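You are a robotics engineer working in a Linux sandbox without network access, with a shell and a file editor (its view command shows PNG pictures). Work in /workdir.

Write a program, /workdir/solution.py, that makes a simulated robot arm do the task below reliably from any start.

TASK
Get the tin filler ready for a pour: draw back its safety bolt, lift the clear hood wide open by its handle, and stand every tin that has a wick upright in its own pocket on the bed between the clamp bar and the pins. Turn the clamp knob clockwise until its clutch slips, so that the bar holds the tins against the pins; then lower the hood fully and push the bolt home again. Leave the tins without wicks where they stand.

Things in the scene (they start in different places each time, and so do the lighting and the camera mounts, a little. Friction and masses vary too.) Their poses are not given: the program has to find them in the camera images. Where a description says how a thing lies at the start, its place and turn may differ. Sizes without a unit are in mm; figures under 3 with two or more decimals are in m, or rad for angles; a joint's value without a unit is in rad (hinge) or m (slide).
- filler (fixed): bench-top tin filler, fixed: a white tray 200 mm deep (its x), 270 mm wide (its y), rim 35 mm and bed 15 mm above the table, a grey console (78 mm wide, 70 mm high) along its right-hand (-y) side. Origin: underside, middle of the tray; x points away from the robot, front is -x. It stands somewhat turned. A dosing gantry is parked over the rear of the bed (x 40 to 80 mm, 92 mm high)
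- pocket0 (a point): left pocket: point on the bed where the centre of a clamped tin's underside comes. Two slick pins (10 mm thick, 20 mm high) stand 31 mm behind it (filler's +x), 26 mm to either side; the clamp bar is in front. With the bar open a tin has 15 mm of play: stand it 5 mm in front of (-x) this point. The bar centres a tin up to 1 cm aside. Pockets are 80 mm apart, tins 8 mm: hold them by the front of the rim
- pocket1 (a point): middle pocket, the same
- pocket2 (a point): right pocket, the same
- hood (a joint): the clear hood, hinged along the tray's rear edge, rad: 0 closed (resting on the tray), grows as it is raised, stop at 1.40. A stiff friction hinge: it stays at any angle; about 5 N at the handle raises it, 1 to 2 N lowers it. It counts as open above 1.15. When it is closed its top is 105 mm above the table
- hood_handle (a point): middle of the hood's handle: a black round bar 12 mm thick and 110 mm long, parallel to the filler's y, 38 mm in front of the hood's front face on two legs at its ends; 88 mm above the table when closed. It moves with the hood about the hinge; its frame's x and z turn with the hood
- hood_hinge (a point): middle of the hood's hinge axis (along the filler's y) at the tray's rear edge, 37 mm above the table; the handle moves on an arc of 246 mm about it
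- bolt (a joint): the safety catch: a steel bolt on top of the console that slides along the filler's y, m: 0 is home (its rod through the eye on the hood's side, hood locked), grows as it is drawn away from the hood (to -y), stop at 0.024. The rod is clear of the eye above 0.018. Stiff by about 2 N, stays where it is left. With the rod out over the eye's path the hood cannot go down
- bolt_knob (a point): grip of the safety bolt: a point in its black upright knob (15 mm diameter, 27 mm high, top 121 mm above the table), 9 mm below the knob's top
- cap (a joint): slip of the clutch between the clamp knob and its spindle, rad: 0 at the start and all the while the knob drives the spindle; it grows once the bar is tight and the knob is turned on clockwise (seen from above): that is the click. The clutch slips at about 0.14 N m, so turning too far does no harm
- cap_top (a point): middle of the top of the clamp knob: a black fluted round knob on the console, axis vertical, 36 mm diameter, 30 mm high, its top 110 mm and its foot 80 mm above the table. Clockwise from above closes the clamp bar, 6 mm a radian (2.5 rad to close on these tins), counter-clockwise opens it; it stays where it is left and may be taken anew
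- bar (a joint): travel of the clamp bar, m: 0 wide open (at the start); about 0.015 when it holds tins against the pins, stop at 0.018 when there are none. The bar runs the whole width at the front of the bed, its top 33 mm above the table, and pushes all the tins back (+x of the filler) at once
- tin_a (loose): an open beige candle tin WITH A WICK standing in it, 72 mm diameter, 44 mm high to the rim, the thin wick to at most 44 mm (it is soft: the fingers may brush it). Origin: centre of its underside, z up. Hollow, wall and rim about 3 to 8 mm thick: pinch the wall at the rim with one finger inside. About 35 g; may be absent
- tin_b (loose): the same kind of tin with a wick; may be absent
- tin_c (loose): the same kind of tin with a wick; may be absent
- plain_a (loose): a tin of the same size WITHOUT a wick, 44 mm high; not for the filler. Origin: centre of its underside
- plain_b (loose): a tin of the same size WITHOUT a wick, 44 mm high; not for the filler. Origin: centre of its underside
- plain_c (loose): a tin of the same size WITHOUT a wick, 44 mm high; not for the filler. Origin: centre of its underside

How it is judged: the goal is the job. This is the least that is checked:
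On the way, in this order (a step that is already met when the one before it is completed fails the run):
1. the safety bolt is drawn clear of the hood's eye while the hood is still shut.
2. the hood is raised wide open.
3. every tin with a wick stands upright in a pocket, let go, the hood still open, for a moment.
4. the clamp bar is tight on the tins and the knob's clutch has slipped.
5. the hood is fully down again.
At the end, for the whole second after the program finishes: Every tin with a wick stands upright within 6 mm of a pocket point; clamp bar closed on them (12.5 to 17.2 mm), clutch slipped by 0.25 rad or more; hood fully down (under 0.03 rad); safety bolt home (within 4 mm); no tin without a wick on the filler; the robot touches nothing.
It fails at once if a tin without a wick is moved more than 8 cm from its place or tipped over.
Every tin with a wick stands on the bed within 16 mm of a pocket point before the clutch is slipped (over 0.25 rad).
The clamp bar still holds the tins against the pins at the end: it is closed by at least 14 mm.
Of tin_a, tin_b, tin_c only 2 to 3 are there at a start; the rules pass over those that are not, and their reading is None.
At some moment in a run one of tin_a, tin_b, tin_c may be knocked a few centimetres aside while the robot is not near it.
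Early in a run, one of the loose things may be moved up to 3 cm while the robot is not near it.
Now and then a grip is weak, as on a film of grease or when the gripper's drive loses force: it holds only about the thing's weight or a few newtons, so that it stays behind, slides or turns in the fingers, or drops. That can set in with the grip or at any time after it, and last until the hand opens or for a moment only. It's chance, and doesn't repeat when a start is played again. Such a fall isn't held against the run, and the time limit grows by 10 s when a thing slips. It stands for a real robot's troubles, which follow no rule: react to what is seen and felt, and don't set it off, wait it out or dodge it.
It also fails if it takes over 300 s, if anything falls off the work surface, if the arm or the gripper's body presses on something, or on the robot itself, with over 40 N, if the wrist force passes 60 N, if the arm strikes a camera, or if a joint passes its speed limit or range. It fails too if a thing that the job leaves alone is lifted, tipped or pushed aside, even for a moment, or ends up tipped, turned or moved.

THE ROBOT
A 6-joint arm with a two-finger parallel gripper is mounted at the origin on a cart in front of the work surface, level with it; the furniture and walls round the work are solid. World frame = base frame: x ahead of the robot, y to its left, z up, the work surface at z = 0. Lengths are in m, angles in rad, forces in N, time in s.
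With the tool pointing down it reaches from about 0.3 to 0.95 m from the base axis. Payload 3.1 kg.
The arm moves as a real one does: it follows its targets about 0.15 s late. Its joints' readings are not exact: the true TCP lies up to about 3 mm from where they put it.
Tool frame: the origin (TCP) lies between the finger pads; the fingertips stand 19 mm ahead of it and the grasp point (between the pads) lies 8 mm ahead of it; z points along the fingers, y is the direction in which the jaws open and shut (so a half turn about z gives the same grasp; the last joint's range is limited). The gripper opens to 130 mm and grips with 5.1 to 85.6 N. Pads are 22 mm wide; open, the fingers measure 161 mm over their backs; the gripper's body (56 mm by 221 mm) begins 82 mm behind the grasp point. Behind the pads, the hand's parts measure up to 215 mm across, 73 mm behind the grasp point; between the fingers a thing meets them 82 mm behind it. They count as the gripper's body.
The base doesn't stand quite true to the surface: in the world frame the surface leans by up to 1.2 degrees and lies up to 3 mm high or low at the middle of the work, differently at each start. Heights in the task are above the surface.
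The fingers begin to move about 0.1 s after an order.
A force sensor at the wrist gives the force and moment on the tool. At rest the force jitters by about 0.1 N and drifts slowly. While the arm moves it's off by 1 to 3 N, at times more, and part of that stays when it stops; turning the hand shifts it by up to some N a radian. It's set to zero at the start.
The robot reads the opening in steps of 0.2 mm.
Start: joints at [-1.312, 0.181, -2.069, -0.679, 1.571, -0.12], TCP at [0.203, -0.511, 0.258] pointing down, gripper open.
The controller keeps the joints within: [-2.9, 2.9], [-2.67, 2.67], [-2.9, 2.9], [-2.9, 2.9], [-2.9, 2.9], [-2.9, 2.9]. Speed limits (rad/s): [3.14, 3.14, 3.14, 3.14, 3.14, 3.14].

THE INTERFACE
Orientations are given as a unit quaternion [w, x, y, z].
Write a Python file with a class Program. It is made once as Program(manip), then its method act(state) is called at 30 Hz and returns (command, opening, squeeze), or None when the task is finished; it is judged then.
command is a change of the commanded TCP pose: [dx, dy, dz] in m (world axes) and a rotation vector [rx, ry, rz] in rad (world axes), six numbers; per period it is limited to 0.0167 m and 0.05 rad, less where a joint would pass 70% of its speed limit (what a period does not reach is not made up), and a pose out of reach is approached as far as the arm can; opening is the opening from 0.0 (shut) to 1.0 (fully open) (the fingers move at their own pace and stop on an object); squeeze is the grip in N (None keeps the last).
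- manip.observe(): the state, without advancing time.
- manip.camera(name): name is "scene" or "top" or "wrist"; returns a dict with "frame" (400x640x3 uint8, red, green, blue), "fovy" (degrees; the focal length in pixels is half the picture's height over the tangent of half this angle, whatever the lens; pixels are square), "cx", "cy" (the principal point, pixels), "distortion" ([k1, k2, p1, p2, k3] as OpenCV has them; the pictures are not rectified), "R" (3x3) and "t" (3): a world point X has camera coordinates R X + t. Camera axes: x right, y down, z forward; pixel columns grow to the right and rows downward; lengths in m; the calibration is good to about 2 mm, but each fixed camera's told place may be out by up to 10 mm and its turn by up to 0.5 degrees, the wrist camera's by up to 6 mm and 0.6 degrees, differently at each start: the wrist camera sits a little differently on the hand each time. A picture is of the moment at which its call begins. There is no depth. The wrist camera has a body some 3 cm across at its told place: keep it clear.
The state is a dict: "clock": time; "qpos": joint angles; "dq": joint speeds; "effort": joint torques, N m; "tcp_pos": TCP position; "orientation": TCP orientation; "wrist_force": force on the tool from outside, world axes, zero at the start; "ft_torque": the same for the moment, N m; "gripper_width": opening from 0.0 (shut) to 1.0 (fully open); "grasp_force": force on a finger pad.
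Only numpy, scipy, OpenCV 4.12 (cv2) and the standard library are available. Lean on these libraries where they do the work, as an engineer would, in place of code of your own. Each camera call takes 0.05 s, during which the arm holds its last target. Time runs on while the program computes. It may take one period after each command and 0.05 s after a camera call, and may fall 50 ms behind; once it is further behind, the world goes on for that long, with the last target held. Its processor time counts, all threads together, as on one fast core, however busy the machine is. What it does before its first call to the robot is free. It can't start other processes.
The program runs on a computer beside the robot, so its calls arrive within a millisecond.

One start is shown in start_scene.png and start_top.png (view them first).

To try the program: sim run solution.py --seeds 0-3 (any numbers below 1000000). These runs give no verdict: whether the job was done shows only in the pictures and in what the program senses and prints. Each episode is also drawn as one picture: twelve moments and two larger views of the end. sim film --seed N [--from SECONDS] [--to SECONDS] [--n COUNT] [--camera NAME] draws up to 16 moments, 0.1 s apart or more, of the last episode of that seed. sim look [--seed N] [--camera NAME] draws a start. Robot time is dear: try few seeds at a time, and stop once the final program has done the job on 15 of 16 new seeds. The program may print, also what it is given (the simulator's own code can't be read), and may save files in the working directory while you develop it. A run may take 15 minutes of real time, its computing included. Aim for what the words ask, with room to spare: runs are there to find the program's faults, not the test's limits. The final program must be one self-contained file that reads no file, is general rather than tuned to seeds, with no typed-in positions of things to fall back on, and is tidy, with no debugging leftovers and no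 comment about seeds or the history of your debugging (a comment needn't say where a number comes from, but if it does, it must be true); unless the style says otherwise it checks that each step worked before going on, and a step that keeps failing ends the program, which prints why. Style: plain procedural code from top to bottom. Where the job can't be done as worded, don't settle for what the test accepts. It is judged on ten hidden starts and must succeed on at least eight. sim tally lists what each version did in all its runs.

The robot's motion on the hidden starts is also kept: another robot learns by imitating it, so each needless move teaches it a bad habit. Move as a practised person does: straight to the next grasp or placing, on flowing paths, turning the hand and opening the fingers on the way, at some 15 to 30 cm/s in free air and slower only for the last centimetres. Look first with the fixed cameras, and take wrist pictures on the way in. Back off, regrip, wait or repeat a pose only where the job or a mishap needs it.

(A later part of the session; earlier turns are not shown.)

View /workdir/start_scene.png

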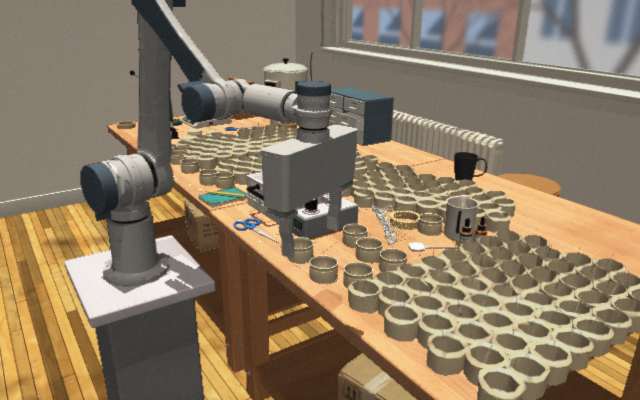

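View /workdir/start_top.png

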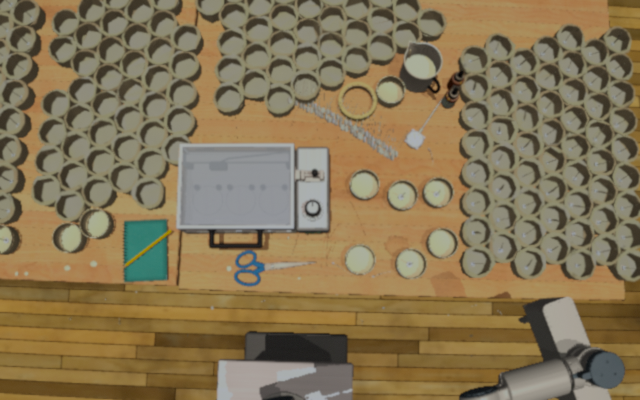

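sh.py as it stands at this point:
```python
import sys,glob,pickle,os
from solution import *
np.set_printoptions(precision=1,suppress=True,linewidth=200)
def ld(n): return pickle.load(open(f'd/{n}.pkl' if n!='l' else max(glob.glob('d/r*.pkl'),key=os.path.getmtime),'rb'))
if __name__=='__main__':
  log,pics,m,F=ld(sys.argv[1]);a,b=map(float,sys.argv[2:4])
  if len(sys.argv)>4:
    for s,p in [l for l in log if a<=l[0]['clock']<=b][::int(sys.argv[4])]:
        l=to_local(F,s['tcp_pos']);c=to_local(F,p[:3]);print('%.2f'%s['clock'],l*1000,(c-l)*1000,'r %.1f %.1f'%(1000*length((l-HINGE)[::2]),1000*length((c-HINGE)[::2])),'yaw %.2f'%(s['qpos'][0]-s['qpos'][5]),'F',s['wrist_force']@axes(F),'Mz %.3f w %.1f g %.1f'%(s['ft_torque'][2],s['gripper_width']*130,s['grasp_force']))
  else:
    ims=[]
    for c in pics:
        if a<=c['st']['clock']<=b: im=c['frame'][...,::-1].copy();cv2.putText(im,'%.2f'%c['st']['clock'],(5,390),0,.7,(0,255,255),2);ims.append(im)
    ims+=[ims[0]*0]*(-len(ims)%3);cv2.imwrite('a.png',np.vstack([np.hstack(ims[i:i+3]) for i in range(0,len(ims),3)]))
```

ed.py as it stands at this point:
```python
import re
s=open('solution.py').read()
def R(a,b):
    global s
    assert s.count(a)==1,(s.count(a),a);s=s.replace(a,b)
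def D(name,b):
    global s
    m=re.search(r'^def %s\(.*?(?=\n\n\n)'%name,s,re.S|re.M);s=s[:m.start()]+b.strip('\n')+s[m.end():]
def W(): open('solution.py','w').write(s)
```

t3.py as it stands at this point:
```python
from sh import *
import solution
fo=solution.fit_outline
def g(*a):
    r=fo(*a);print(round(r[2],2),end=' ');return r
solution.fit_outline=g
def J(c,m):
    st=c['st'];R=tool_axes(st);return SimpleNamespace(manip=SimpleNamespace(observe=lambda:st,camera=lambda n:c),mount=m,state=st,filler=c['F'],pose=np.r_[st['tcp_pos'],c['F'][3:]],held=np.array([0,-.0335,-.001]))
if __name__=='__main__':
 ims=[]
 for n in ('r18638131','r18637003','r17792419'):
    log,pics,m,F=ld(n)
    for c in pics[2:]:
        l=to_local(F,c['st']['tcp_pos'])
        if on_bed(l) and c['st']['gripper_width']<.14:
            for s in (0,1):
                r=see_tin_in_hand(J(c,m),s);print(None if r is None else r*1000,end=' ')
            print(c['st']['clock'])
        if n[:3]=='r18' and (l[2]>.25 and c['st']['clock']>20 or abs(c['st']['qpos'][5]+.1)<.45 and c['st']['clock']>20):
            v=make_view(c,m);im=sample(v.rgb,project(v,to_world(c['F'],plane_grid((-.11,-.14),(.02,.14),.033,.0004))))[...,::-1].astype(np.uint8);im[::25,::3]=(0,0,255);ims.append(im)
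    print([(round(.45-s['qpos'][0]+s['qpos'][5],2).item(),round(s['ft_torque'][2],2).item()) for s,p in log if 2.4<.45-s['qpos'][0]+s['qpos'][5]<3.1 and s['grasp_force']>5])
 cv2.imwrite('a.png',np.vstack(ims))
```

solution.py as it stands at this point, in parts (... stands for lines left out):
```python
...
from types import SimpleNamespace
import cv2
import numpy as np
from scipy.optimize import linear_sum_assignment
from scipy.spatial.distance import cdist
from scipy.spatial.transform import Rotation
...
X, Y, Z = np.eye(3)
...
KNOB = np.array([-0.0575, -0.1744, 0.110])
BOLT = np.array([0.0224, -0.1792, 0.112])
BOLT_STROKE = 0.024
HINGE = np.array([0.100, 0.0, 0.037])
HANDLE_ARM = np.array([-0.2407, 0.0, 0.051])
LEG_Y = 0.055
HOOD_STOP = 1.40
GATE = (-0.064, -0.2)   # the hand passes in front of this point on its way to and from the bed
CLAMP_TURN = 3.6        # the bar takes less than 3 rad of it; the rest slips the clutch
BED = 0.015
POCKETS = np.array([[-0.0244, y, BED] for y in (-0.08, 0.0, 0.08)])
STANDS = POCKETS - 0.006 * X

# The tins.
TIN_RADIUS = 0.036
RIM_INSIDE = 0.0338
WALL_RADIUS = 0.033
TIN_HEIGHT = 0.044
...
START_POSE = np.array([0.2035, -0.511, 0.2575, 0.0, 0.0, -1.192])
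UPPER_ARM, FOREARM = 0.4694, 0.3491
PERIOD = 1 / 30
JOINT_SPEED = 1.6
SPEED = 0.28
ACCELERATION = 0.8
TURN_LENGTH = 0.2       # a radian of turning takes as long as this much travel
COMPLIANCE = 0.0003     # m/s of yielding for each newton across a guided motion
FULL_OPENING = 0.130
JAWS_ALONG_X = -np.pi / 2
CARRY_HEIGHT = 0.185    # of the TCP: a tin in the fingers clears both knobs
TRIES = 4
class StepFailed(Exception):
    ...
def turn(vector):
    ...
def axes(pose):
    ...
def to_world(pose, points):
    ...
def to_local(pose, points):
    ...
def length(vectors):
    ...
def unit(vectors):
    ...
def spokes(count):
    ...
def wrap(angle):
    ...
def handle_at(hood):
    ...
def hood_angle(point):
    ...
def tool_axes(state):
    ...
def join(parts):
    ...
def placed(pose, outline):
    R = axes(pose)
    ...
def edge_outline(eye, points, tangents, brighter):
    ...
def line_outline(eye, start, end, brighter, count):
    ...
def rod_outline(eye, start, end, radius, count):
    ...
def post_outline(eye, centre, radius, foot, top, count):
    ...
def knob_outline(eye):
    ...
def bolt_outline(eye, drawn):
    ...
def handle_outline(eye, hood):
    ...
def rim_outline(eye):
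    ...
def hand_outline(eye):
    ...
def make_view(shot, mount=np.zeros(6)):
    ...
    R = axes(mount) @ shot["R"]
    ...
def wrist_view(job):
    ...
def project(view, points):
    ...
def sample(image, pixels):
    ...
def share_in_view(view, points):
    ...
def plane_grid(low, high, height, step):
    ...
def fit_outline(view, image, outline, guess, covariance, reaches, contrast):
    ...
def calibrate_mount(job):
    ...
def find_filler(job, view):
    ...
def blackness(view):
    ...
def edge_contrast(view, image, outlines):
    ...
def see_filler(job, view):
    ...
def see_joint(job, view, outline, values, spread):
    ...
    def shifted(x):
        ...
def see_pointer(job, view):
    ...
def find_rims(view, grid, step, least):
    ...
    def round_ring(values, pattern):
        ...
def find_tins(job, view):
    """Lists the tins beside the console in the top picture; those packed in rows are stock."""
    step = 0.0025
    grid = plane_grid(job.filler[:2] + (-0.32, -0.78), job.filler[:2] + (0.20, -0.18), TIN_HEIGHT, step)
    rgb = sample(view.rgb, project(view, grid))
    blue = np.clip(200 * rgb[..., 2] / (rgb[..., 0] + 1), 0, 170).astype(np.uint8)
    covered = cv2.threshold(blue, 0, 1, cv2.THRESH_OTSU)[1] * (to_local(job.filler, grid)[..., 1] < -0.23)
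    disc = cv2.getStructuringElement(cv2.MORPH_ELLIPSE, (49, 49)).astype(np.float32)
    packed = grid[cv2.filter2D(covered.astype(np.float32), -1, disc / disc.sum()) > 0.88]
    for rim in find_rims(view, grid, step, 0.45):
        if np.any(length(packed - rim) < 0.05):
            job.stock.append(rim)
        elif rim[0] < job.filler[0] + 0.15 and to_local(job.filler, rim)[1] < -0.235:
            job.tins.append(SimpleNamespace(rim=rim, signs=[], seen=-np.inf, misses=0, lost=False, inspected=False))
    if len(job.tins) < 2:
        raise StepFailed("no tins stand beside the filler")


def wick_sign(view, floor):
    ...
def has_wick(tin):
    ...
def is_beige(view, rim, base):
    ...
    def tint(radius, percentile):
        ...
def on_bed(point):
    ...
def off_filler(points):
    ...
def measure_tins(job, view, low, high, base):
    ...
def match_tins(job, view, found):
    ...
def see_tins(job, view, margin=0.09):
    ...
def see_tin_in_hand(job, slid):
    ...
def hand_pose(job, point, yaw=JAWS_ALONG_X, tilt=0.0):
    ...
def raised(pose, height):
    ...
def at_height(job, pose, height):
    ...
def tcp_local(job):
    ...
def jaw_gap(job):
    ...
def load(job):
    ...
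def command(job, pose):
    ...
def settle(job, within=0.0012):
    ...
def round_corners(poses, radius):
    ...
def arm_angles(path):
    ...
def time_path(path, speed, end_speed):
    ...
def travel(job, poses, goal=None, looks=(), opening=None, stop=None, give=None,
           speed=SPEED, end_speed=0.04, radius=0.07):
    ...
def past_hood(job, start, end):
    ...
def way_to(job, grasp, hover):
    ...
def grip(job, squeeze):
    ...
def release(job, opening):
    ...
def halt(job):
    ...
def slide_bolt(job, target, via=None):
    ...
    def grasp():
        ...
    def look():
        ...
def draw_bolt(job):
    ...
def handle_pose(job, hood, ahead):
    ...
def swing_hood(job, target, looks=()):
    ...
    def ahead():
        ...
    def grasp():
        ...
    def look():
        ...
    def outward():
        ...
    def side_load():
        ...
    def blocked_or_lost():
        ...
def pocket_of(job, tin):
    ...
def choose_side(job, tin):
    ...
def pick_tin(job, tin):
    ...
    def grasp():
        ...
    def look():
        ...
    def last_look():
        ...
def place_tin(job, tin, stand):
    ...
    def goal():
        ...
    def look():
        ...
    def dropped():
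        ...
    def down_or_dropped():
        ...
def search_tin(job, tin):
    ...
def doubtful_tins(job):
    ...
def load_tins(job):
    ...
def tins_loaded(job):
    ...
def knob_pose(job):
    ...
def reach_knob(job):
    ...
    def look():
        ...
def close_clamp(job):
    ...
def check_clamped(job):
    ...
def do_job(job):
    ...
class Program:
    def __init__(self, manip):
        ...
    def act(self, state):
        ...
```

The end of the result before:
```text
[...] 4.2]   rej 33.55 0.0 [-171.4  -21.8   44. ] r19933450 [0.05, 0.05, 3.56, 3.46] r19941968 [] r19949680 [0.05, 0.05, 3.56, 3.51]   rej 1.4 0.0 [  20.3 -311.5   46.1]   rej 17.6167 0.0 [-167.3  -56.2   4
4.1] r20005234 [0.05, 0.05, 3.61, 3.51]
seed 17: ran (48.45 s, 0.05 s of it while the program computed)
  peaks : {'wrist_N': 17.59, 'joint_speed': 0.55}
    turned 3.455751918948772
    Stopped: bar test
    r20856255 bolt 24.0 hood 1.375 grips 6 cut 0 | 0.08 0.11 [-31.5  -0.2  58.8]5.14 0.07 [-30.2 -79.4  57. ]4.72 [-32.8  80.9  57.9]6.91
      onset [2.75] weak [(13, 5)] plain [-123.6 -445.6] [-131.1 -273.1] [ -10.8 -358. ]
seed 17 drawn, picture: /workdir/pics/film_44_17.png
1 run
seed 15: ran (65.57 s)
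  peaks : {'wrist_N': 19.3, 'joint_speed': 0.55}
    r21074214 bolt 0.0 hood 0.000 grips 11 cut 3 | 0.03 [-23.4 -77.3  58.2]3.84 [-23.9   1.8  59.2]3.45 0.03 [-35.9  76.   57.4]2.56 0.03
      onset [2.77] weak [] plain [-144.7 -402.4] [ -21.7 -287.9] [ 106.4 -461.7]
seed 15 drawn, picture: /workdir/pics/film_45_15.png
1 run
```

```bash
cd /workdir; awk '$1>21' d/r21074214.txt | grep -v '> '| cut -c1-80; cp d/bar*.png b.png; python3 sh.py r21074214 38 57
```

View /workdir/b.png

View /workdir/a.png

```text
21.35  fit see_tin_in_hand [-31.2 -17.5 177.5] 0.64
22.17 < travel True tcp [-63.9  -3.4  62.1] F [ 0.3 -0.6 -0.6]
22.57  fit see_tin_in_hand [-32.4  -0.8  59.5] 0.86
22.57 < place_tin None tcp [-64.2  -2.2  58.3] F [ 0.5 -0.2  0.4]
24.08  fit measure_tins [ -23.  -292.9   44.6] 0.77
24.40  fit measure_tins [-146.4 -402.8   45. ] 0.5
24.40  fit measure_tins [ -22.6 -295.5   46.3] 0.67
24.40  fit measure_tins [  17.  -383.6   43.8] 0.5
24.72  fit measure_tins [-146.8 -404.9   44.3] 0.52
24.72  fit measure_tins [  16.7 -384.6   42.8] 0.71
24.72  fit measure_tins [ 104.1 -465.1   44.1] 0.63
25.27 < travel True tcp [ -15.6 -383.5   48.7] F [ 0.4 -0.  -0.2]
25.60 < grip 0.005045252339315846 tcp [ -15.6 -384.    42.4] F [ 0.4 -0.2  0.9]
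25.60 < pick_tin True tcp [ -15.6 -384.    42.4] F [ 0.4 -0.2  0.9]
28.07  fit see_tin_in_hand [-30.5  61.  177.8] 0.67
28.88 < travel True tcp [-63.7  77.8  62.1] F [-0.  -0.1 -0.4]
29.25  fit see_tin_in_hand [-32.4  79.4  59.4] 0.86
29.25 < place_tin None tcp [-64.1  78.9  58.3] F [ 0.1 -0.4  0.3]
30.10  fit measure_tins [-33.9  78.3  57.7] 0.74
30.10  fit measure_tins [-30.9  -3.1  58.1] 0.9
30.68  fit see_filler [ 563.2  120.8   -0.5   26.2   12.2 -106.7] 0.38
30.68  fit measure_tins [-36.6  75.4  59.5] 0.38
30.68  fit measure_tins [-34.8  -2.4  56.4] 0.95
30.68  fit measure_tins [-31.8 -82.7  56.8] 0.7
31.20  fit see_filler [ 562.3  120.3   -0.1   26.2   10.1 -108.8] 0.42
31.20  fit measure_tins [-38.6  72.2  59.8] 0.52
31.20  fit measure_tins [-38.   -4.3  58.1] 0.63
31.20  fit measure_tins [-34.1 -82.7  57.4] 0.78
31.20 < travel False tcp [ -59.6 -105.1  165.7] F [-1.1  0.2  0.5]
32.02  fit measure_tins [-35.4  80.   57. ] 0.62
32.02  fit measure_tins [-33.9 -80.   57.1] 0.87
32.02  fit measure_tins [-34.1  -0.2  57. ] 0.83
32.60  fit measure_tins [-33.7   0.2  55.5] 0.95
32.60  fit measure_tins [-33.6  80.2  57.9] 0.75
32.60  fit measure_tins [-31.8 -80.7  59. ] 0.67
32.98  fit measure_tins [-32.8   0.2  53.1] 1.0
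32.98  fit measure_tins [-32.9  80.2  56.5] 0.94
33.53 < travel True tcp [-65.9  80.5  63. ] F [ 0.4 -0.2 -0.1]
33.87 < grip 0.005264611136677404 tcp [-65.6  80.4  56.2] F [ 0.  -0.5  1.4]
33.87 < pick_tin True tcp [-65.6  80.4  56.2] F [ 0.  -0.5  1.4]
34.33  fit see_tin_in_hand [-34.1  81.1  87. ] 0.95
34.95 < travel True tcp [-63.5  79.6  62.3] F [ 0.4  0.  -0.1]
35.32  fit see_tin_in_hand [-30.8  79.8  59.4] 0.94
35.32 < place_tin None tcp [-63.4  79.4  58.3] F [ 0.1 -0.3  0.2]
36.17  fit measure_tins [-30.9  -3.2  58.2] 0.88
36.17  fit measure_tins [-32.3  78.6  57.7] 0.74
36.75  fit see_filler [ 563.4  120.7   -0.5   27.2   12.9 -106.1] 0.36
36.75  fit measure_tins [-34.8  -2.7  56.8] 0.81
36.75  fit measure_tins [-34.1  78.9  58.5] 0.47
36.75  fit measure_tins [-32.  -82.6  56.8] 0.75
37.27  fit see_filler [ 562.5  120.5   -0.    26.3    8.  -109.3] 0.51
37.27  fit measure_tins [ -19.1 -286.5   43.6] 0.58
37.27  fit measure_tins [-40.8  77.   57. ] 0.52
37.27  fit measure_tins [-38.2  -4.2  57.7] 0.6
37.27  fit measure_tins [-34.2 -82.7  57.3] 0.83
37.27 < travel False tcp [ -59.3 -106.   165.7] F [-0.9 -0.1 -0.6]
38.08  fit measure_tins [-33.9 -80.   56.4] 0.87
38.08  fit measure_tins [-34.3  -0.4  57.3] 0.7
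38.08  fit measure_tins [-24.1  79.6  56.8] 0.65
38.67  fit measure_tins [-32.  -80.5  58.2] 0.59
38.67  fit measure_tins [-33.6   0.2  55.6] 0.82
38.67  fit measure_tins [-23.4  79.   57.9] 0.73
39.05  fit measure_tins [-32.7   0.   53.4] 1.0
39.05  fit measure_tins [-22.3  78.9  56.7] 0.9
39.60 < travel True tcp [-55.1  78.7  63.1] F [ 0.5 -0.1 -0.3]
39.93 < grip 0.005045252339315846 tcp [-55.2  78.8  56.3] F [-1.7 -1.3  3.4]
39.93 < pick_tin True tcp [-55.2  78.8  56.3] F [-1.7 -1.3  3.4]
40.37  fit see_tin_in_hand [-24.5  79.4  85.2] 0.98
40.95 < travel True tcp [-63.8  79.5  62.5] F [ 0.8 -0.2 -0.1]
41.32  fit see_tin_in_hand [-31.2  79.8  59.4] 0.94
41.32 < place_tin None tcp [-63.7  79.6  58.3] F [ 0.4 -0.3  0.3]
42.17  fit measure_tins [-32.6  78.7  57.7] 0.7
42.17  fit measure_tins [-30.9  -3.2  58.4] 0.85
42.75  fit see_filler [ 563.   120.9   -0.7   25.8   12.2 -107. ] 0.5
42.75  fit measure_tins [-34.5  78.6  58.7] 0.48
42.75  fit measure_tins [-34.8  -2.6  56.6] 0.81
42.75  fit measure_tins [-32.1 -82.1  57.3] 0.72
43.27  fit see_filler [ 562.4  120.4   -0.    26.6    9.2 -109. ] 0.55
43.27  fit measure_tins [-38.4  76.2  57.8] 0.37
43.27  fit measure_tins [-38.1  -4.1  57.5] 0.6
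43.27  fit measure_tins [-34.1 -82.8  57. ] 0.82
43.27 < travel False tcp [ -59.5 -105.1  165.7] F [-1.8 -0.4  0.4]
44.08  fit measure_tins [-34.  -80.   56.6] 0.88
44.08  fit measure_tins [-34.1  -0.4  57.4] 0.73
44.08  fit measure_tins [-34.3  79.9  57.9] 0.58
44.67  fit measure_tins [-31.9 -80.7  58.8] 0.67
44.67  fit measure_tins [-33.7   0.3  55.4] 0.95
44.67  fit measure_tins [-32.4  80.4  58.1] 0.71
45.05  fit measure_tins [-32.7   0.2  53.2] 1.0
45.05  fit measure_tins [-31.6  80.6  56.7] 1.0
45.60 < travel True tcp [-64.6  80.8  63.1] F [ 0.6 -0.  -0.5]
45.93 < grip 0.005264611136677404 tcp [-64.4  80.7  56.4] F [ 0.3 -0.4  1.6]
45.93 < pick_tin True tcp [-64.4  80.7  56.4] F [ 0.3 -0.4  1.6]
46.43  fit see_tin_in_hand [-32.9  81.4  89.8] 0.95
47.02 < travel True tcp [-63.5  79.6  62.4] F [ 0.3 -0.4 -0.2]
47.38  fit see_tin_in_hand [-30.9  79.8  59.4] 0.92
47.38 < place_tin None tcp [-63.4  79.5  58.2] F [ 0.3 -0.2  0.3]
48.23  fit measure_tins [-32.3  78.6  57.8] 0.74
48.23  fit measure_tins [-30.9  -3.2  58.4] 0.88
48.82  fit see_filler [ 563.5  120.5   -0.4   27.1   13.4 -106. ] 0.38
48.82  fit measure_tins [-34.8  -2.5  56.4] 0.85
48.82  fit measure_tins [-35.9  77.8  58.1] 0.5
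48.82  fit measure_tins [-31.7 -82.9  56.9] 0.77
49.33  fit see_filler [ 562.6  120.4    0.    26.5    8.9 -108.9] 0.45
49.33  fit measure_tins [-36.4  73.1  60. ] 0.52
49.33  fit measure_tins [-35.7  -5.7  61. ] 0.47
49.33  fit measure_tins [-34.2 -82.8  57. ] 0.83
49.78  fit see_filler [ 561.6  120.3   -0.2   26.6   10.1 -109.5] 0.71
49.78  fit measure_tins [ -21.3 -288.4   43.7] 0.64
49.78  fit measure_tins [-34.1  -4.1  61. ] 0.51
49.78  fit measure_tins [-33.8 -80.9  54.4] 0.9
50.20 < travel True tcp [ -56.7 -172.6  113.7] F [-1.6 -0.6  0.1]
50.27  fit see_pointer [561.3 120.3  -0.7] 1.0
50.58 < grip 0.03553612517257248 tcp [ -57.5 -174.2  107.5] F [-3.8  0.3  3.9]
53.52 < travel True tcp [ -56.7 -174.1  107.6] F [0.9 0.8 0.2]
54.12  fit see_pointer [562.4 121.3  -0.4] 0.98
54.12 < close_clamp None tcp [ -56.4 -177.2  107.7] F [ 0.1 -1.2  0.3]
55.37  fit measure_tins [-23.8  80.7  58.7] 0.52
55.37  fit measure_tins [-23.  -77.8  58.1] 0.63
55.37  fit measure_tins [-23.5   1.3  59.2] 0.57
56.52 < travel True tcp [110.4  -2.1 292.7] F [ 0.3 -0.3 -0.2]
56.85 < grip 0.011626016260162603 tcp [106.5  -0.9 287. ] F [ 2.2 -0.8 -6.8]
59.22 < travel True tcp [-137.5    0.    97. ] F [ 2.9 -0.8  1.3]
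59.82  fit see_joint [ 3.4  2.4  2.1 -0.5] 1.0
59.82 < swing_hood None tcp [-141.5    2.3   91. ] F [ 0.5  0.1 -0. ]
61.10  fit see_filler [ 563.2  119.3   -0.6   27.2   11.  -109.6] 0.42
61.38  fit see_filler [ 562.3  120.1   -0.3   28.1   10.2 -109.5] 0.46
61.63  fit see_filler [ 561.9  119.9   -0.3   28.2   11.3 -109.8] 0.7
61.95 < travel True tcp [  22.3 -200.7  125.4] F [ 0.2  0.5 -0.2]
62.28 < grip 0.014477680625862863 tcp [  22.  -203.1  119.1] F [-6.6  1.1  9.7]
62.85 < travel True tcp [  21.8 -182.9  119.2] F [ 7.4 -2.5 -6.4]
63.32  fit see_joint [-1.5 -0.5  0.1  0.4] 0.89
63.32 < slide_bolt None tcp [  21.4 -175.9  119.5] F [ 0.5  0.  -0.1]
63.93 < travel True tcp [  20.7 -175.3  170.8] F [ 0.1 -0.1  1.2]
[0.13, 0.0, 0.02, 0.03, 0.07, 0.02]
[2.52, 2.82, 2.94, 4.08, 6.19, 3.61, 5.21, 5.77, 4.94, 2.05, 5.5, 1.99, 5.04, 1.
[0.68, 3.47, 3.81, 3.7, 3.43, 4.05, 2.5, 2.47, 2.72, 7.27, 4.28, 4.1, 2.61, 2.5,
[0.09, 0.3, 0.02, 0.02, 0.04, 0.3, 0.03, 0.02, 0.01, 0.08]
[1.67, 1.5, 2.63, 2.98, 4.29, 2.39, 1.95, 2.61, 4.7, 2.47, 2.51, 3.49, 5.89, 2.4
[0.05, 0.03, 0.03, 0.05, 0.03]
```

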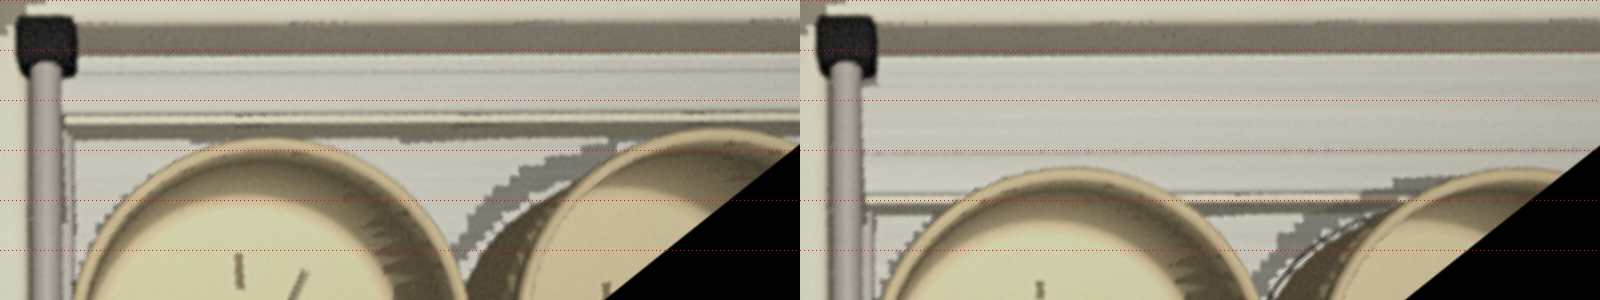

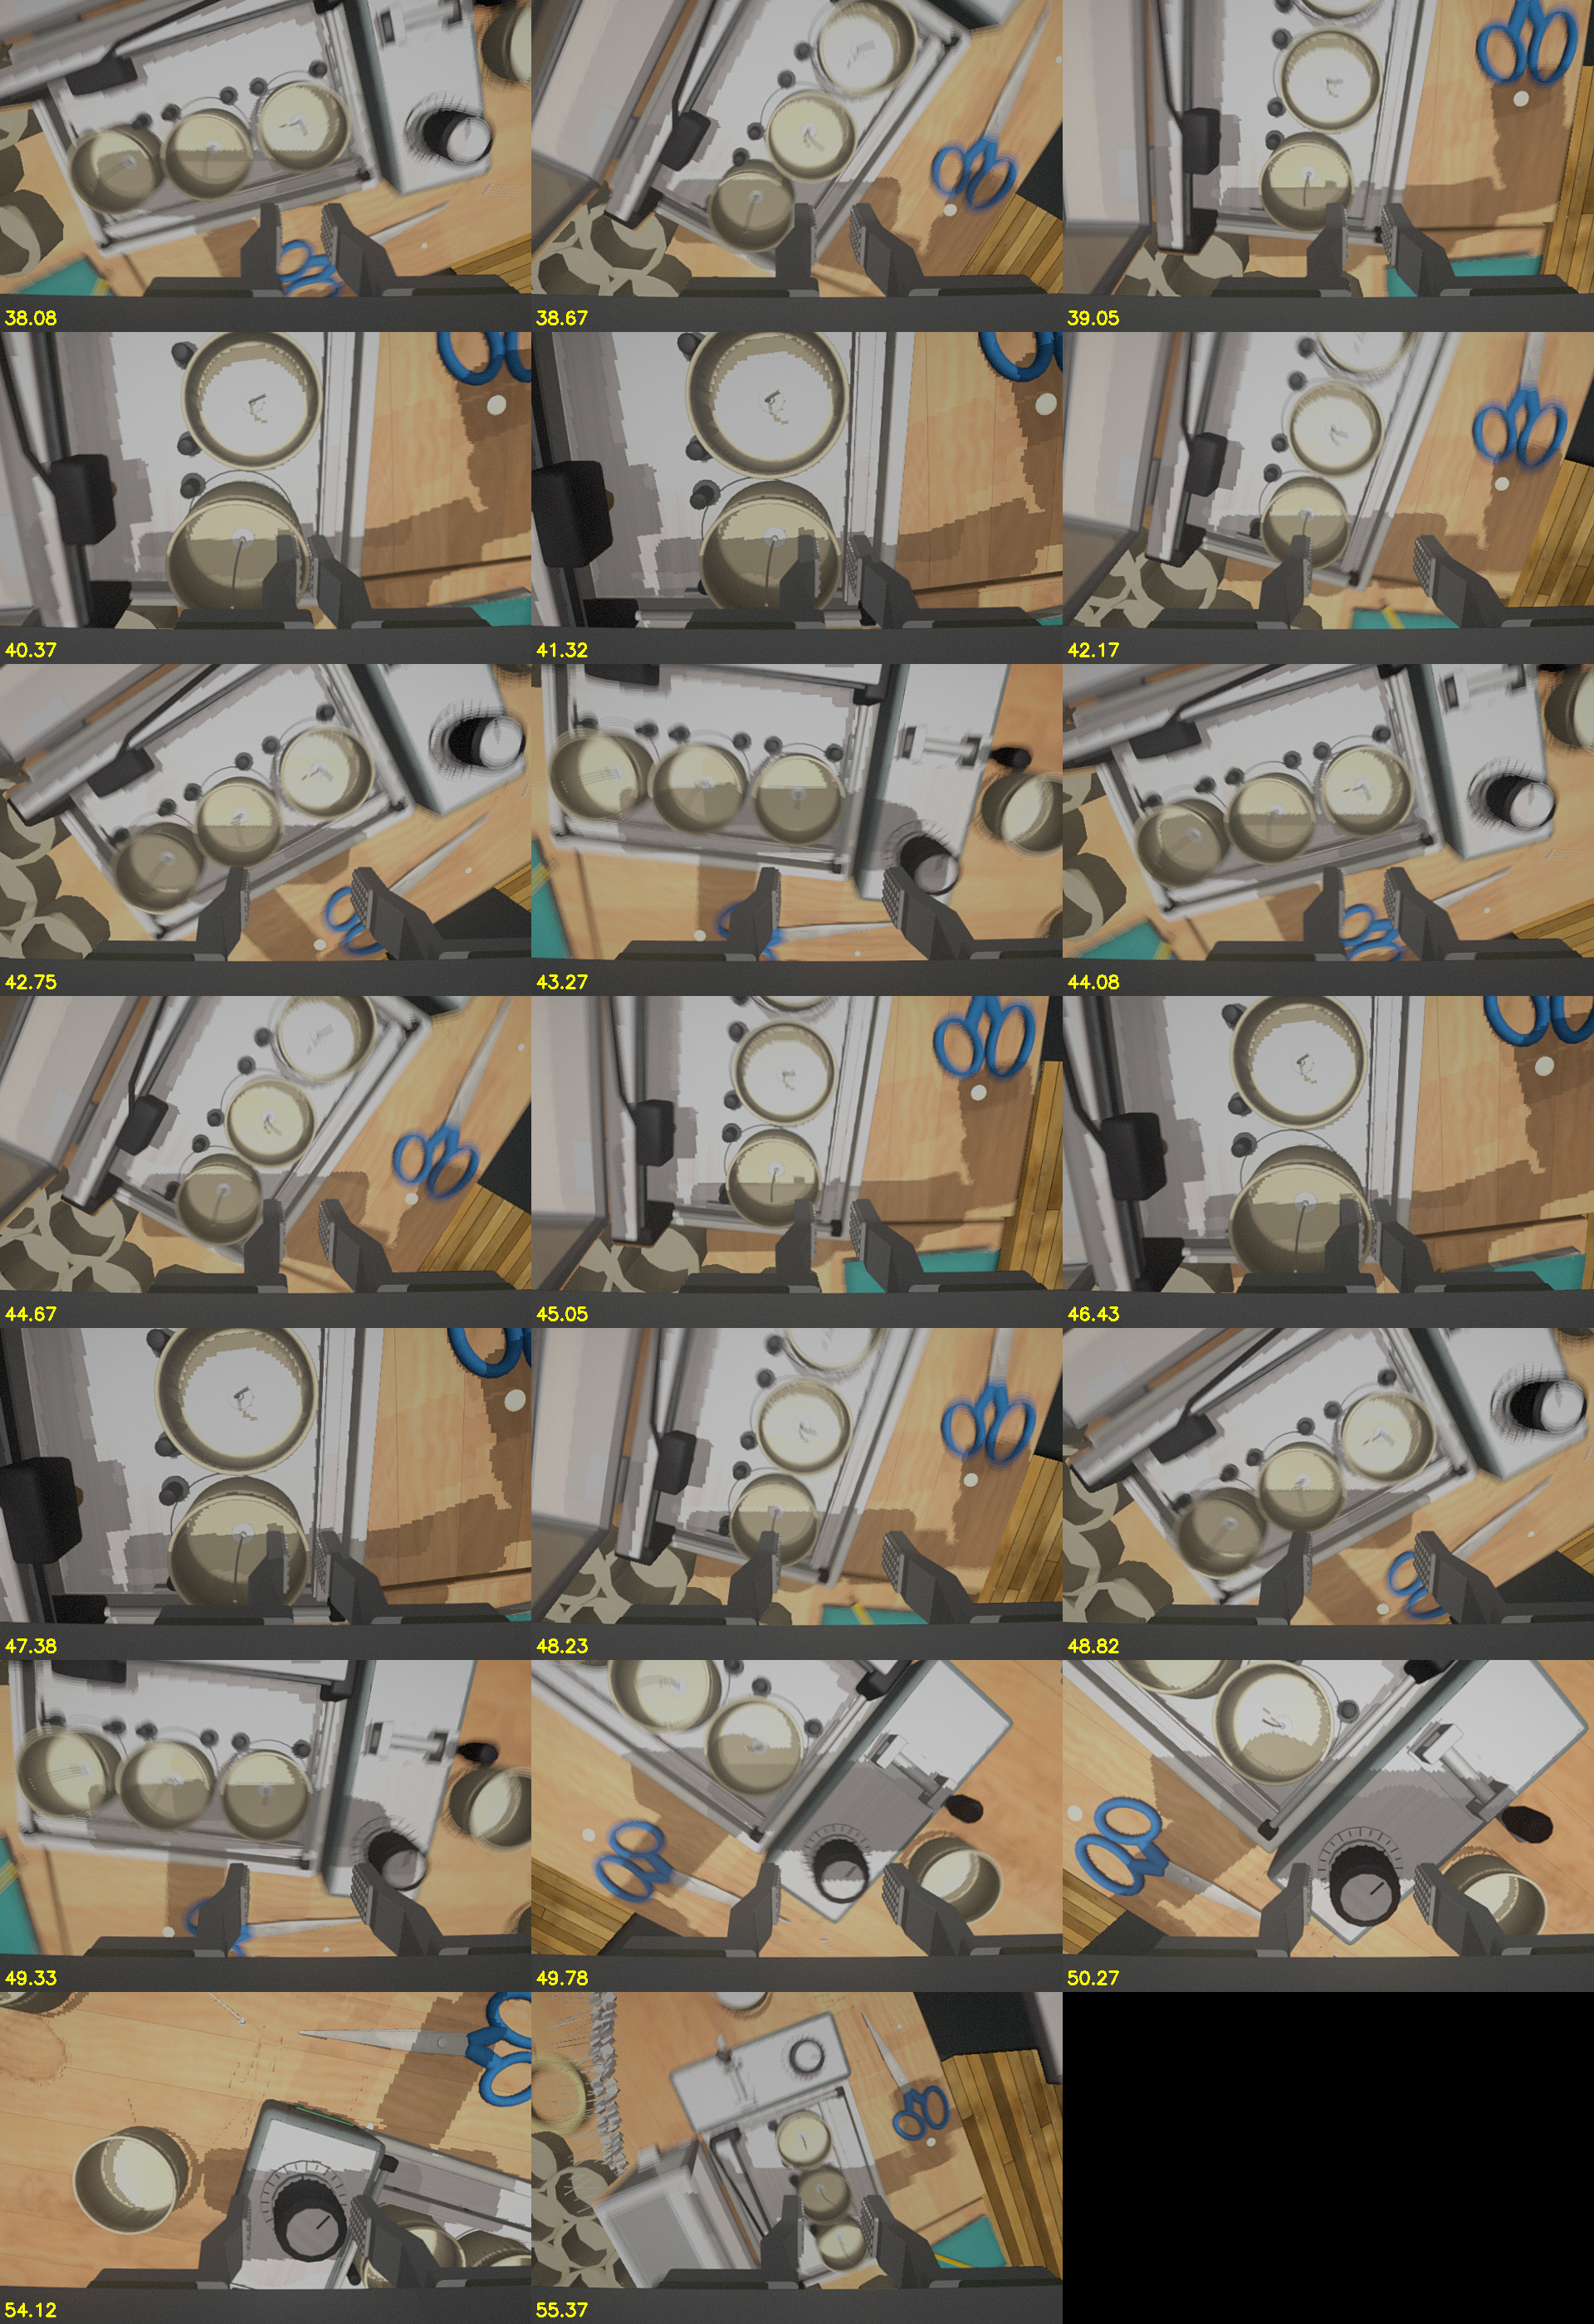

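```bash
cd /workdir; python3 - <<'E'
from ed import *
R('"""A wrist picture, with the hand and the far outside marked as not clear."""','"""A wrist picture with the hand marked as not clear, its camera where it was in mid-exposure."""')
R('''astype(np.int32)), 0)
    return view''','''astype(np.int32)), 0)
    elapsed = max(state["clock"] - job.previous["clock"], PERIOD)
    view.velocity = (view.tcp - job.previous["tcp_pos"]) / elapsed
    view.spin = Rotation.from_matrix(view.tool @ tool_axes(job.previous).T).as_rotvec() / elapsed
    back, tcp = turn(-job.lag * view.spin), view.tcp - job.lag * view.velocity
    view.t = view.t + view.R @ (view.tcp - back.T @ tcp)
    view.R, view.tcp, view.tool = view.R @ back.T, tcp, back @ view.tool
    view.eye = -view.R.T @ view.t
    return view


def flow(view, points):
    """How fast fixed points seem to move past the wrist camera."""
    return -view.velocity - np.cross(view.spin, points - view.tcp)''')
R('"""Refines the filler\'s pose from those of its black parts that a wrist picture shows."""','"""Refines the filler\'s pose, and the camera\'s exposure lag, from the black parts in a wrist picture."""')
R('''    spread = job.filler_spread + np.diag([0.0005, 0.0005, 0.0003, 0, 0, 0]) ** 2
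    pose, spread, share = fit_outline(view, image, lambda x: placed(x, outline), guess, spread, (6, 4, 3), 0.1)
    if share > 0.6:
        job.filler, job.filler_spread, job.filler_seen = pose, spread, True
''','''
    def smeared(x):
        points, brighter = placed(x, outline)
        return points - (x[6] - job.lag) * flow(view, points), brighter

    spread = job.filler_spread + np.diag([0.0004, 0.0004, 0.0003, 0, 0, 0, 0]) ** 2
    x, spread, share = fit_outline(view, image, smeared, np.r_[guess, job.lag], spread, (6, 4, 3), 0.1)
    if share > (0.45 if job.filler_seen else 0.55):
        job.filler, job.lag, job.filler_spread, job.filler_seen = x[:6], x[6], spread, True
''')
R("0.010, 0.010, 0.012]) ** 2","0.010, 0.010, 0.012, 0.006]) ** 2")
R("state=None, mount=None,","state=None, previous=None, mount=None, lag=0.006,")
R("self.job.state = state","self.job.previous, self.job.state = self.job.state or state, state")
R("""            tin.rim, tin.seen, tin.misses, tin.lost = rim, job.state["clock"], 0, False
""","""            blur = 0.002 + 0.015 * length(flow(view, rim))
            if pocket_of(job, tin) is None or length((rim - tin.rim)[:2]) > blur:
                tin.rim = rim
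            tin.seen, tin.misses, tin.lost = job.state["clock"], 0, False
""")
R("RIM_INSIDE = 0.0338","RIM_INSIDE = 0.0336")
R("[1] + 0.06 if base == BED else 0.03)","[1] + 0.04 if base == BED else -0.03)")
R("(abs(off[:, 0] + 0.006) < 0.008) & (abs(off[:, 1]) < 0.007) & (abs(off[:, 2]) < 0.006)","(abs(off[:, 0] + 0.007) < 0.0085) & (abs(off[:, 1]) < 0.007) & (off[:, 2] < 0.007)")
R('''        seen = see_joint(job, wrist_view(job), bolt_outline, np.linspace(0, BOLT_STROKE, 13), 0.01)
        if seen is not None:
            job.bolt = np.clip(seen, 0, BOLT_STROKE)
''','''        view = wrist_view(job)
        seen = see_joint(job, view, bolt_outline, np.linspace(0, BOLT_STROKE, 13), 0.01)
        if seen is not None:
            job.bolt = np.clip(seen, 0, BOLT_STROKE)
            see_filler(job, view)
''')
R('''            see_tins(job, view)

    direction''','''            see_tins(job, view)

    def last_look():
        look()
        return not job.filler_seen

    direction''')
R("[0.1, 0.04, 0.015]","[0.1, 0.04]")
R("        arrived = yield from travel(job, way, grasp, [(mark, look) for mark in marks], 0.038, speed=0.25)","        looks = [(mark, look) for mark in marks] + [(0.015, last_look)]\n        arrived = yield from travel(job, way, grasp, looks, 0.038, speed=0.25)")
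R("def time_path(path, speed, end_speed):","def time_path(path, speed, end_speed, slow_for):")
R("end_speed + 4 * (along[-1] - along)","end_speed + 4 * np.maximum(along[-1] - slow_for - along, 0)")
R("end_speed=0.04, radius=0.07):","end_speed=0.04, slow_for=0.0, radius=0.07):");R("speed, end_speed)\n    left","speed, end_speed, slow_for)\n    left")
R("""            yield from travel(job, [job.pose - [0, 0, 0, 0, 0, stroke]], give=lambda: load(job), end_speed=0.2)
""","""            # The bar meets the tins gently; at speed it would wedge them between the pins.
            yield from travel(job, [job.pose - [0, 0, 0, 0, 0, stroke]], give=lambda: load(job),
                              end_speed=0.5 * TURN_LENGTH, slow_for=1.05 * TURN_LENGTH)
""")
D('check_clamped','''
def check_clamped(job):
    """Looks whether the bar has pushed the tins back against the pins."""
    for rim, sign in measure_tins(job, wrist_view(job), (-0.13, -0.15), (0.07, 0.15), BED):
        if (sign or 0) > 1 and min(length((to_local(job.filler, rim) - POCKETS)[:, :2])) > 0.008:
            raise StepFailed("the clamp does not hold a tin against its pins")
''')
W()
E
cat > t8.py <<'E'
from t3 import *
solution.fit_outline=fo
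for f in sorted(glob.glob('d/r*.pkl'),key=os.path.getmtime)[5:]:
    n=f[2:-4];log,pics,m,F=ld(n);j=SimpleNamespace(mount=m,lag=.006,filler_seen=False,bolt=0,hood=0,tins=[],stock=[]);find_filler(j,make_view(pics[0]));find_tins(j,make_view(pics[0]));o=[]
    for c in pics[2:]:
        st=c['st'];t=st['clock'];j.manip=J(c,m).manip;j.previous=[s for s,_ in log if s['clock']<t-.01][-1];j.bolt=.024*(t>3.8)
        if t<7: see_filler(j,wrist_view(j))
        elif n=='r21074214' and 30<t<32.7: print([to_local(j.filler,r)*1000 for r,_ in measure_tins(j,wrist_view(j),(-.13,-.15),(.07,.15),BED)])
    print(n,len(j.tins),'lag %.1f'%(j.lag*1000),j.filler*1000,(j.filler-F)*1000)
E
python3 t8.py
```

```text
r18637003 5 lag 5.1 [ 550.5   94.1   -0.4   15.4    6.7 -101.2] [ 2.2  1.  -0.8 -5.3 -3.9 -2.5]
r18638131 6 lag 0.0 [545.1  91.7  -3.4   8.4  -8.    5.5] [ 1.2  1.5 -0.9 -0.7  1.1 -1.2]
r18942124 5 lag 0.7 [559.2  96.9   0.7   6.9  19.9 -40.4] [ 1.1  1.2 -1.  -2.4  0.2 -0.9]
r18981140 5 lag -0.2 [566.8 120.8  -0.9  17.4  10.6 -60.1] [ 1.3  1.1 -1.1 -3.  -1.3 -1.1]
r19002278 6 lag 0.0 [ 571.8  106.2    0.1    4.8   15.7 -102.7] [ 2.7  1.7 -0.3  1.8 -5.4 -2.2]
r19041427 6 lag 0.1 [561.  125.6   1.4  14.5   6.  -69.7] [ 2.1  1.8 -1.3 -1.2  1.2 -0.9]
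r19091704 5 lag 3.8 [552.4 130.8  -2.8   2.5  16.7  51.4] [ 1.7  1.9 -0.5 -0.6 -5.8 -1.1]
r19111198 5 lag 0.2 [559.3  89.8   0.3  11.4  16.9 -89.2] [ 1.4  1.5 -0.8 -0.8 -1.9 -1.3]
r19127277 5 lag 4.6 [569.2  94.4  -4.1  -4.1  17.9  49.5] [ 2.2  1.8  0.2 -1.3 -7.2 -2.4]
r19156659 5 lag 11.0 [ 546.8  104.9   -3.8    2.5   -0.1 -114.6] [  2.5   0.3  -0.5 -10.7  -8.2  -1.4]
r19673718 5 lag 0.5 [559.2  96.9   0.6   6.7  20.  -40.5] [ 1.6  1.6  0.1  1.8 -3.6 -0.6]
r19818835 6 lag 0.5 [567.8  98.4  -2.7  -4.3  -3.1  67.5] [ 0.1 -0.1  0.2  0.9 -1.  -0.9]
r19852915 6 lag 9.3 [ 563.4  120.7   -3.     9.6    7.3 -109.8] [  0.6  -2.   -0.1 -13.9  -5.8  -4.1]
r19871226 6 lag -0.1 [550.6 128.3  -2.1  -2.2  -5.8 -83.3] [ 1.7  1.6  0.   2.7 -3.7 -0.7]
r19880250 6 lag 0.3 [569.1 123.6  -1.2   9.7  17.  -63.8] [-0.   0.   0.1  2.2  0.4 -1.2]
r19914620 6 lag 0.6 [567.7  87.3   0.6  15.8   9.  -40.5] [-0.1  0.   0.2  2.8  1.2 -1.3]
r19933450 5 lag 0.2 [559.8 101.4  -1.3  -6.4  11.1 -44.2] [ 1.3  1.5 -0.4 -0.8  0.8 -0.4]
r19941968 5 lag 9.8 [ 554.8  126.2   -1.1    8.     1.9 -105.8] [-0.5 -0.2  0.1 -4.   4.5  5.6]
r19949680 6 lag 0.6 [567.7  87.3   0.6  15.8   9.  -40.5] [ 1.4  1.9 -0.2  2.  -0.5 -0.6]
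r20005234 7 lag 5.3 [ 554.6  116.1    1.7    8.5   -5.7 -102.1] [ 0.5 -0.4 -0.5 -4.7  4.   3. ]
r20856255 6 lag 0.6 [567.6  87.2   0.6  15.4  10.4 -40.5] [ 1.3  1.9 -0.3  1.7  0.3 -0.3]
[array([-34.3,  79.6,  58.5]), array([-32.1,  -1.4,  58.7])]
[array([-37.3,  78.7,  58.6]), array([-34.6,  -1. ,  57.5]), array([-32.4, -80.6,  57.5])]
[array([-38. ,  78.1,  57.9]), array([-37. ,  -2.6,  58.6]), array([-33.7, -80.7,  57.9])]
[array([-37.5,  79. ,  58.5]), array([-34.9,  -1.1,  58.5]), array([-33.5, -80.1,  57.3])]
[array([-34.8,  79.7,  59.3]), array([-33.8,   0.2,  56.3]), array([-30.6, -80.4,  59.1])]
r21074214 6 lag 9.1 [ 563.7  121.1   -1.8   16.     4.7 -109.6] [  1.7   1.2  -1.5 -12.3  -6.6   0.1]
```

```bash
cd /workdir; python3 - <<'E'
from ed import *
R("(abs(off[:, 0] + 0.007) < 0.0085)","(abs(off[:, 0] + 0.007) < 0.011)");R("POCKETS - 0.006 * X","POCKETS - 0.005 * X")
R("to_local(job.filler, rim)[1] < -0.235:","to_local(job.filler, rim)[1] < -0.235 and is_beige(view, rim, 0):")
W()
E
python3 - <<'E'
from sh import *
src=open('solution.py').read().replace("        if np.any(length(packed - rim) < 0.05):","        job.d.append((int(length(packed-rim).min()*1000),rim[0]-job.filler[0]))\n        if np.any(length(packed - rim) < 0.05):")
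exec(src);seen=set()
for c in [pickle.load(open(f,'rb'))['top'] for f in glob.glob('d/start*')]+[pickle.load(open(f,'rb'))[1][0] for f in glob.glob('d/r*.pkl')]:
    k=round(c['t'][0],5)
    if k in seen: continue
    seen.add(k);j=SimpleNamespace(tins=[],stock=[],d=[]);v=make_view(c);find_filler(j,v);find_tins(j,v)
    D=sorted(d for d,x in j.d if x<.15);print(len(j.tins),[d for d in D if d<50][-2:],[d for d in D if d>=50],'maxx %.2f'%max(t.rim[0]-j.filler[0] for t in j.tins),'gap %.3f'%np.sort(cdist(*[[t.rim for t in j.tins]]*2),1)[:,1].min())
E
./go 20-27 | grep -v drawn
```

```text
5 [22, 32] [90, 117, 162, 221, 269] maxx 0.06 gap 0.093
6 [20, 33] [94, 105, 197, 207, 277, 307] maxx 0.04 gap 0.081
5 [20, 32] [124, 133, 174, 260, 260] maxx 0.05 gap 0.095
6 [20, 34] [87, 98, 182, 217, 282, 308] maxx 0.04 gap 0.094
5 [27, 33] [97, 145, 185, 272, 277] maxx -0.01 gap 0.088
5 [20, 35] [109, 142, 187, 235, 290] maxx 0.04 gap 0.095
5 [20, 32] [87, 172, 182, 265, 283] maxx 0.01 gap 0.085
5 [20, 32] [125, 169, 212, 235, 285] maxx 0.03 gap 0.079
6 [20, 33] [95, 104, 187, 199, 209, 282] maxx 0.03 gap 0.083
5 [20, 36] [97, 142, 177, 277, 289] maxx -0.01 gap 0.081
6 [22, 34] [90, 120, 175, 187, 267, 274] maxx 0.07 gap 0.088
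5 [20, 33] [92, 175, 209, 265, 270] maxx 0.01 gap 0.080
6 [20, 35] [102, 113, 185, 187, 274, 277] maxx 0.01 gap 0.090
5 [22, 32] [97, 180, 198, 267, 274, 355] maxx 0.01 gap 0.084
6 [20, 36] [105, 145, 193, 203, 287, 305] maxx 0.05 gap 0.079
6 [22, 34] [100, 114, 177, 180, 269, 270] maxx 0.03 gap 0.078
5 [17, 33] [95, 111, 195, 203, 252] maxx 0.02 gap 0.083
6 [17, 32] [97, 102, 185, 191, 272, 275, 364] maxx 0.04 gap 0.090
6 [20, 33] [80, 94, 106, 175, 182, 279, 285] maxx 0.05 gap 0.081
5 [20, 35] [92, 150, 178, 231, 292] maxx 0.02 gap 0.094
seed 20: ran (43.25 s)
  peaks : {'wrist_N': 12.31, 'joint_speed': 0.52}
    r21237013 bolt 0.5 hood 0.000 grips 7 cut 0 | [-29.2 -79.1  58.5]2.77 0.25 0.21 0.26 [-29.    0.5  58.3]2.61
      onset [2.89] weak [] plain [-153.8 -477. ] [-105.4 -279. ] [ -63.7 -385.9]
seed 21: ran (49.5 s)
  peaks : {'wrist_N': 11.25, 'joint_speed': 0.55}
    r21251615 bolt 0.5 hood 0.000 grips 8 cut 0 | [-29.9  75.5  62.5]5.07 [-28.7 -78.9  58.2]4.84 0.06 0.06 [-30.   -4.1  60.4]6.43 0.08
      onset [2.75] weak [] plain [ -97.3 -369.1] [ -17.6 -289.8] [  97.8 -440.1]
seed 22: ran (47.23 s, 0.07 s of it while the program computed)
  peaks : {'wrist_N': 12.08, 'joint_speed': 0.55}
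    r21260516 bolt 0.4 hood 0.000 grips 8 cut 0 | [-28.2   1.3  58.1]3.90 0.04 0.05 [-28.3  81.2  58.1]6.25 [-28.5 -77.8  58.1]5.15 0.05
      onset [2.75] weak [] plain [-128.8 -446.8] [-129.2 -350.3] [  -1.  -446.9]
seed 23: ran (49.03 s, 0.06 s of it while the program computed)
  peaks : {'wrist_N': 14.02, 'joint_speed': 0.55}
    r21260706 bolt 0.2 hood 0.000 grips 8 cut 0 | 0.11 0.13 [-28.4  81.2  58.6]3.29 [-28.4   1.2  58.4]2.98 [-29.1 -78.6  58.5]3.18 0.14
      onset [] weak [] plain [-145.7 -395.8] [-144.9 -295.7] [  76.2 -416.4]
seed 24: ran (42.18 s)
  peaks : {'wrist_N': 16.44, 'joint_speed': 0.52}
    r21349205 bolt 0.2 hood 0.000 grips 7 cut 0 | 0.04 [-27.  -78.7  58.6]5.26 [-29.1   0.6  58.1]6.92 0.03 0.05
      onset [2.81] weak [] plain [-140.9 -374.1] [ -11.9 -300.3] [  49.9 -402.8]
seed 25: ran (48.6 s)
  peaks : {'wrist_N': 11.13, 'joint_speed': 0.55}
    r21365699 bolt 0.4 hood 0.000 grips 8 cut 0 | [-28.3  81.2  59.1]2.84 0.16 0.20 [-28.6   1.3  59.1]2.76 [-28.5 -78.2  59. ]2.80 0.20
      onset [2.76] weak [] plain [-137.3 -253.6] [-112.8 -357.1] [  64.9 -411.2]
seed 26: ran (47.4 s)
  peaks : {'wrist_N': 10.43, 'joint_speed': 0.55}
    r21388786 bolt 0.5 hood 0.000 grips 8 cut 0 | [-29.5  -0.3  58.7]2.38 [-29.6  80.5  58.5]2.72 0.04 0.06 0.08 [-29.8 -79.7  59. ]2.45
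      onset [2.83] weak [] plain [-127.6 -442.1] [ -27. -356.] [  -3.7 -450.1]
seed 27: ran (49.32 s, 0.05 s of it while the program computed)
  peaks : {'wrist_N': 18.83, 'joint_speed': 0.55}
    r21366421 bolt 0.3 hood 0.000 grips 8 cut 0 | [-27.7  81.6  57.3]4.50 [-28.  -77.9  57.9]3.69 0.07 [-28.    1.7  57.7]4.59 0.07 0.08
      onset [2.76] weak [] plain [ -87.6 -403.2] [  10.6 -277.7] [  22.7 -446.9]
8 run
```

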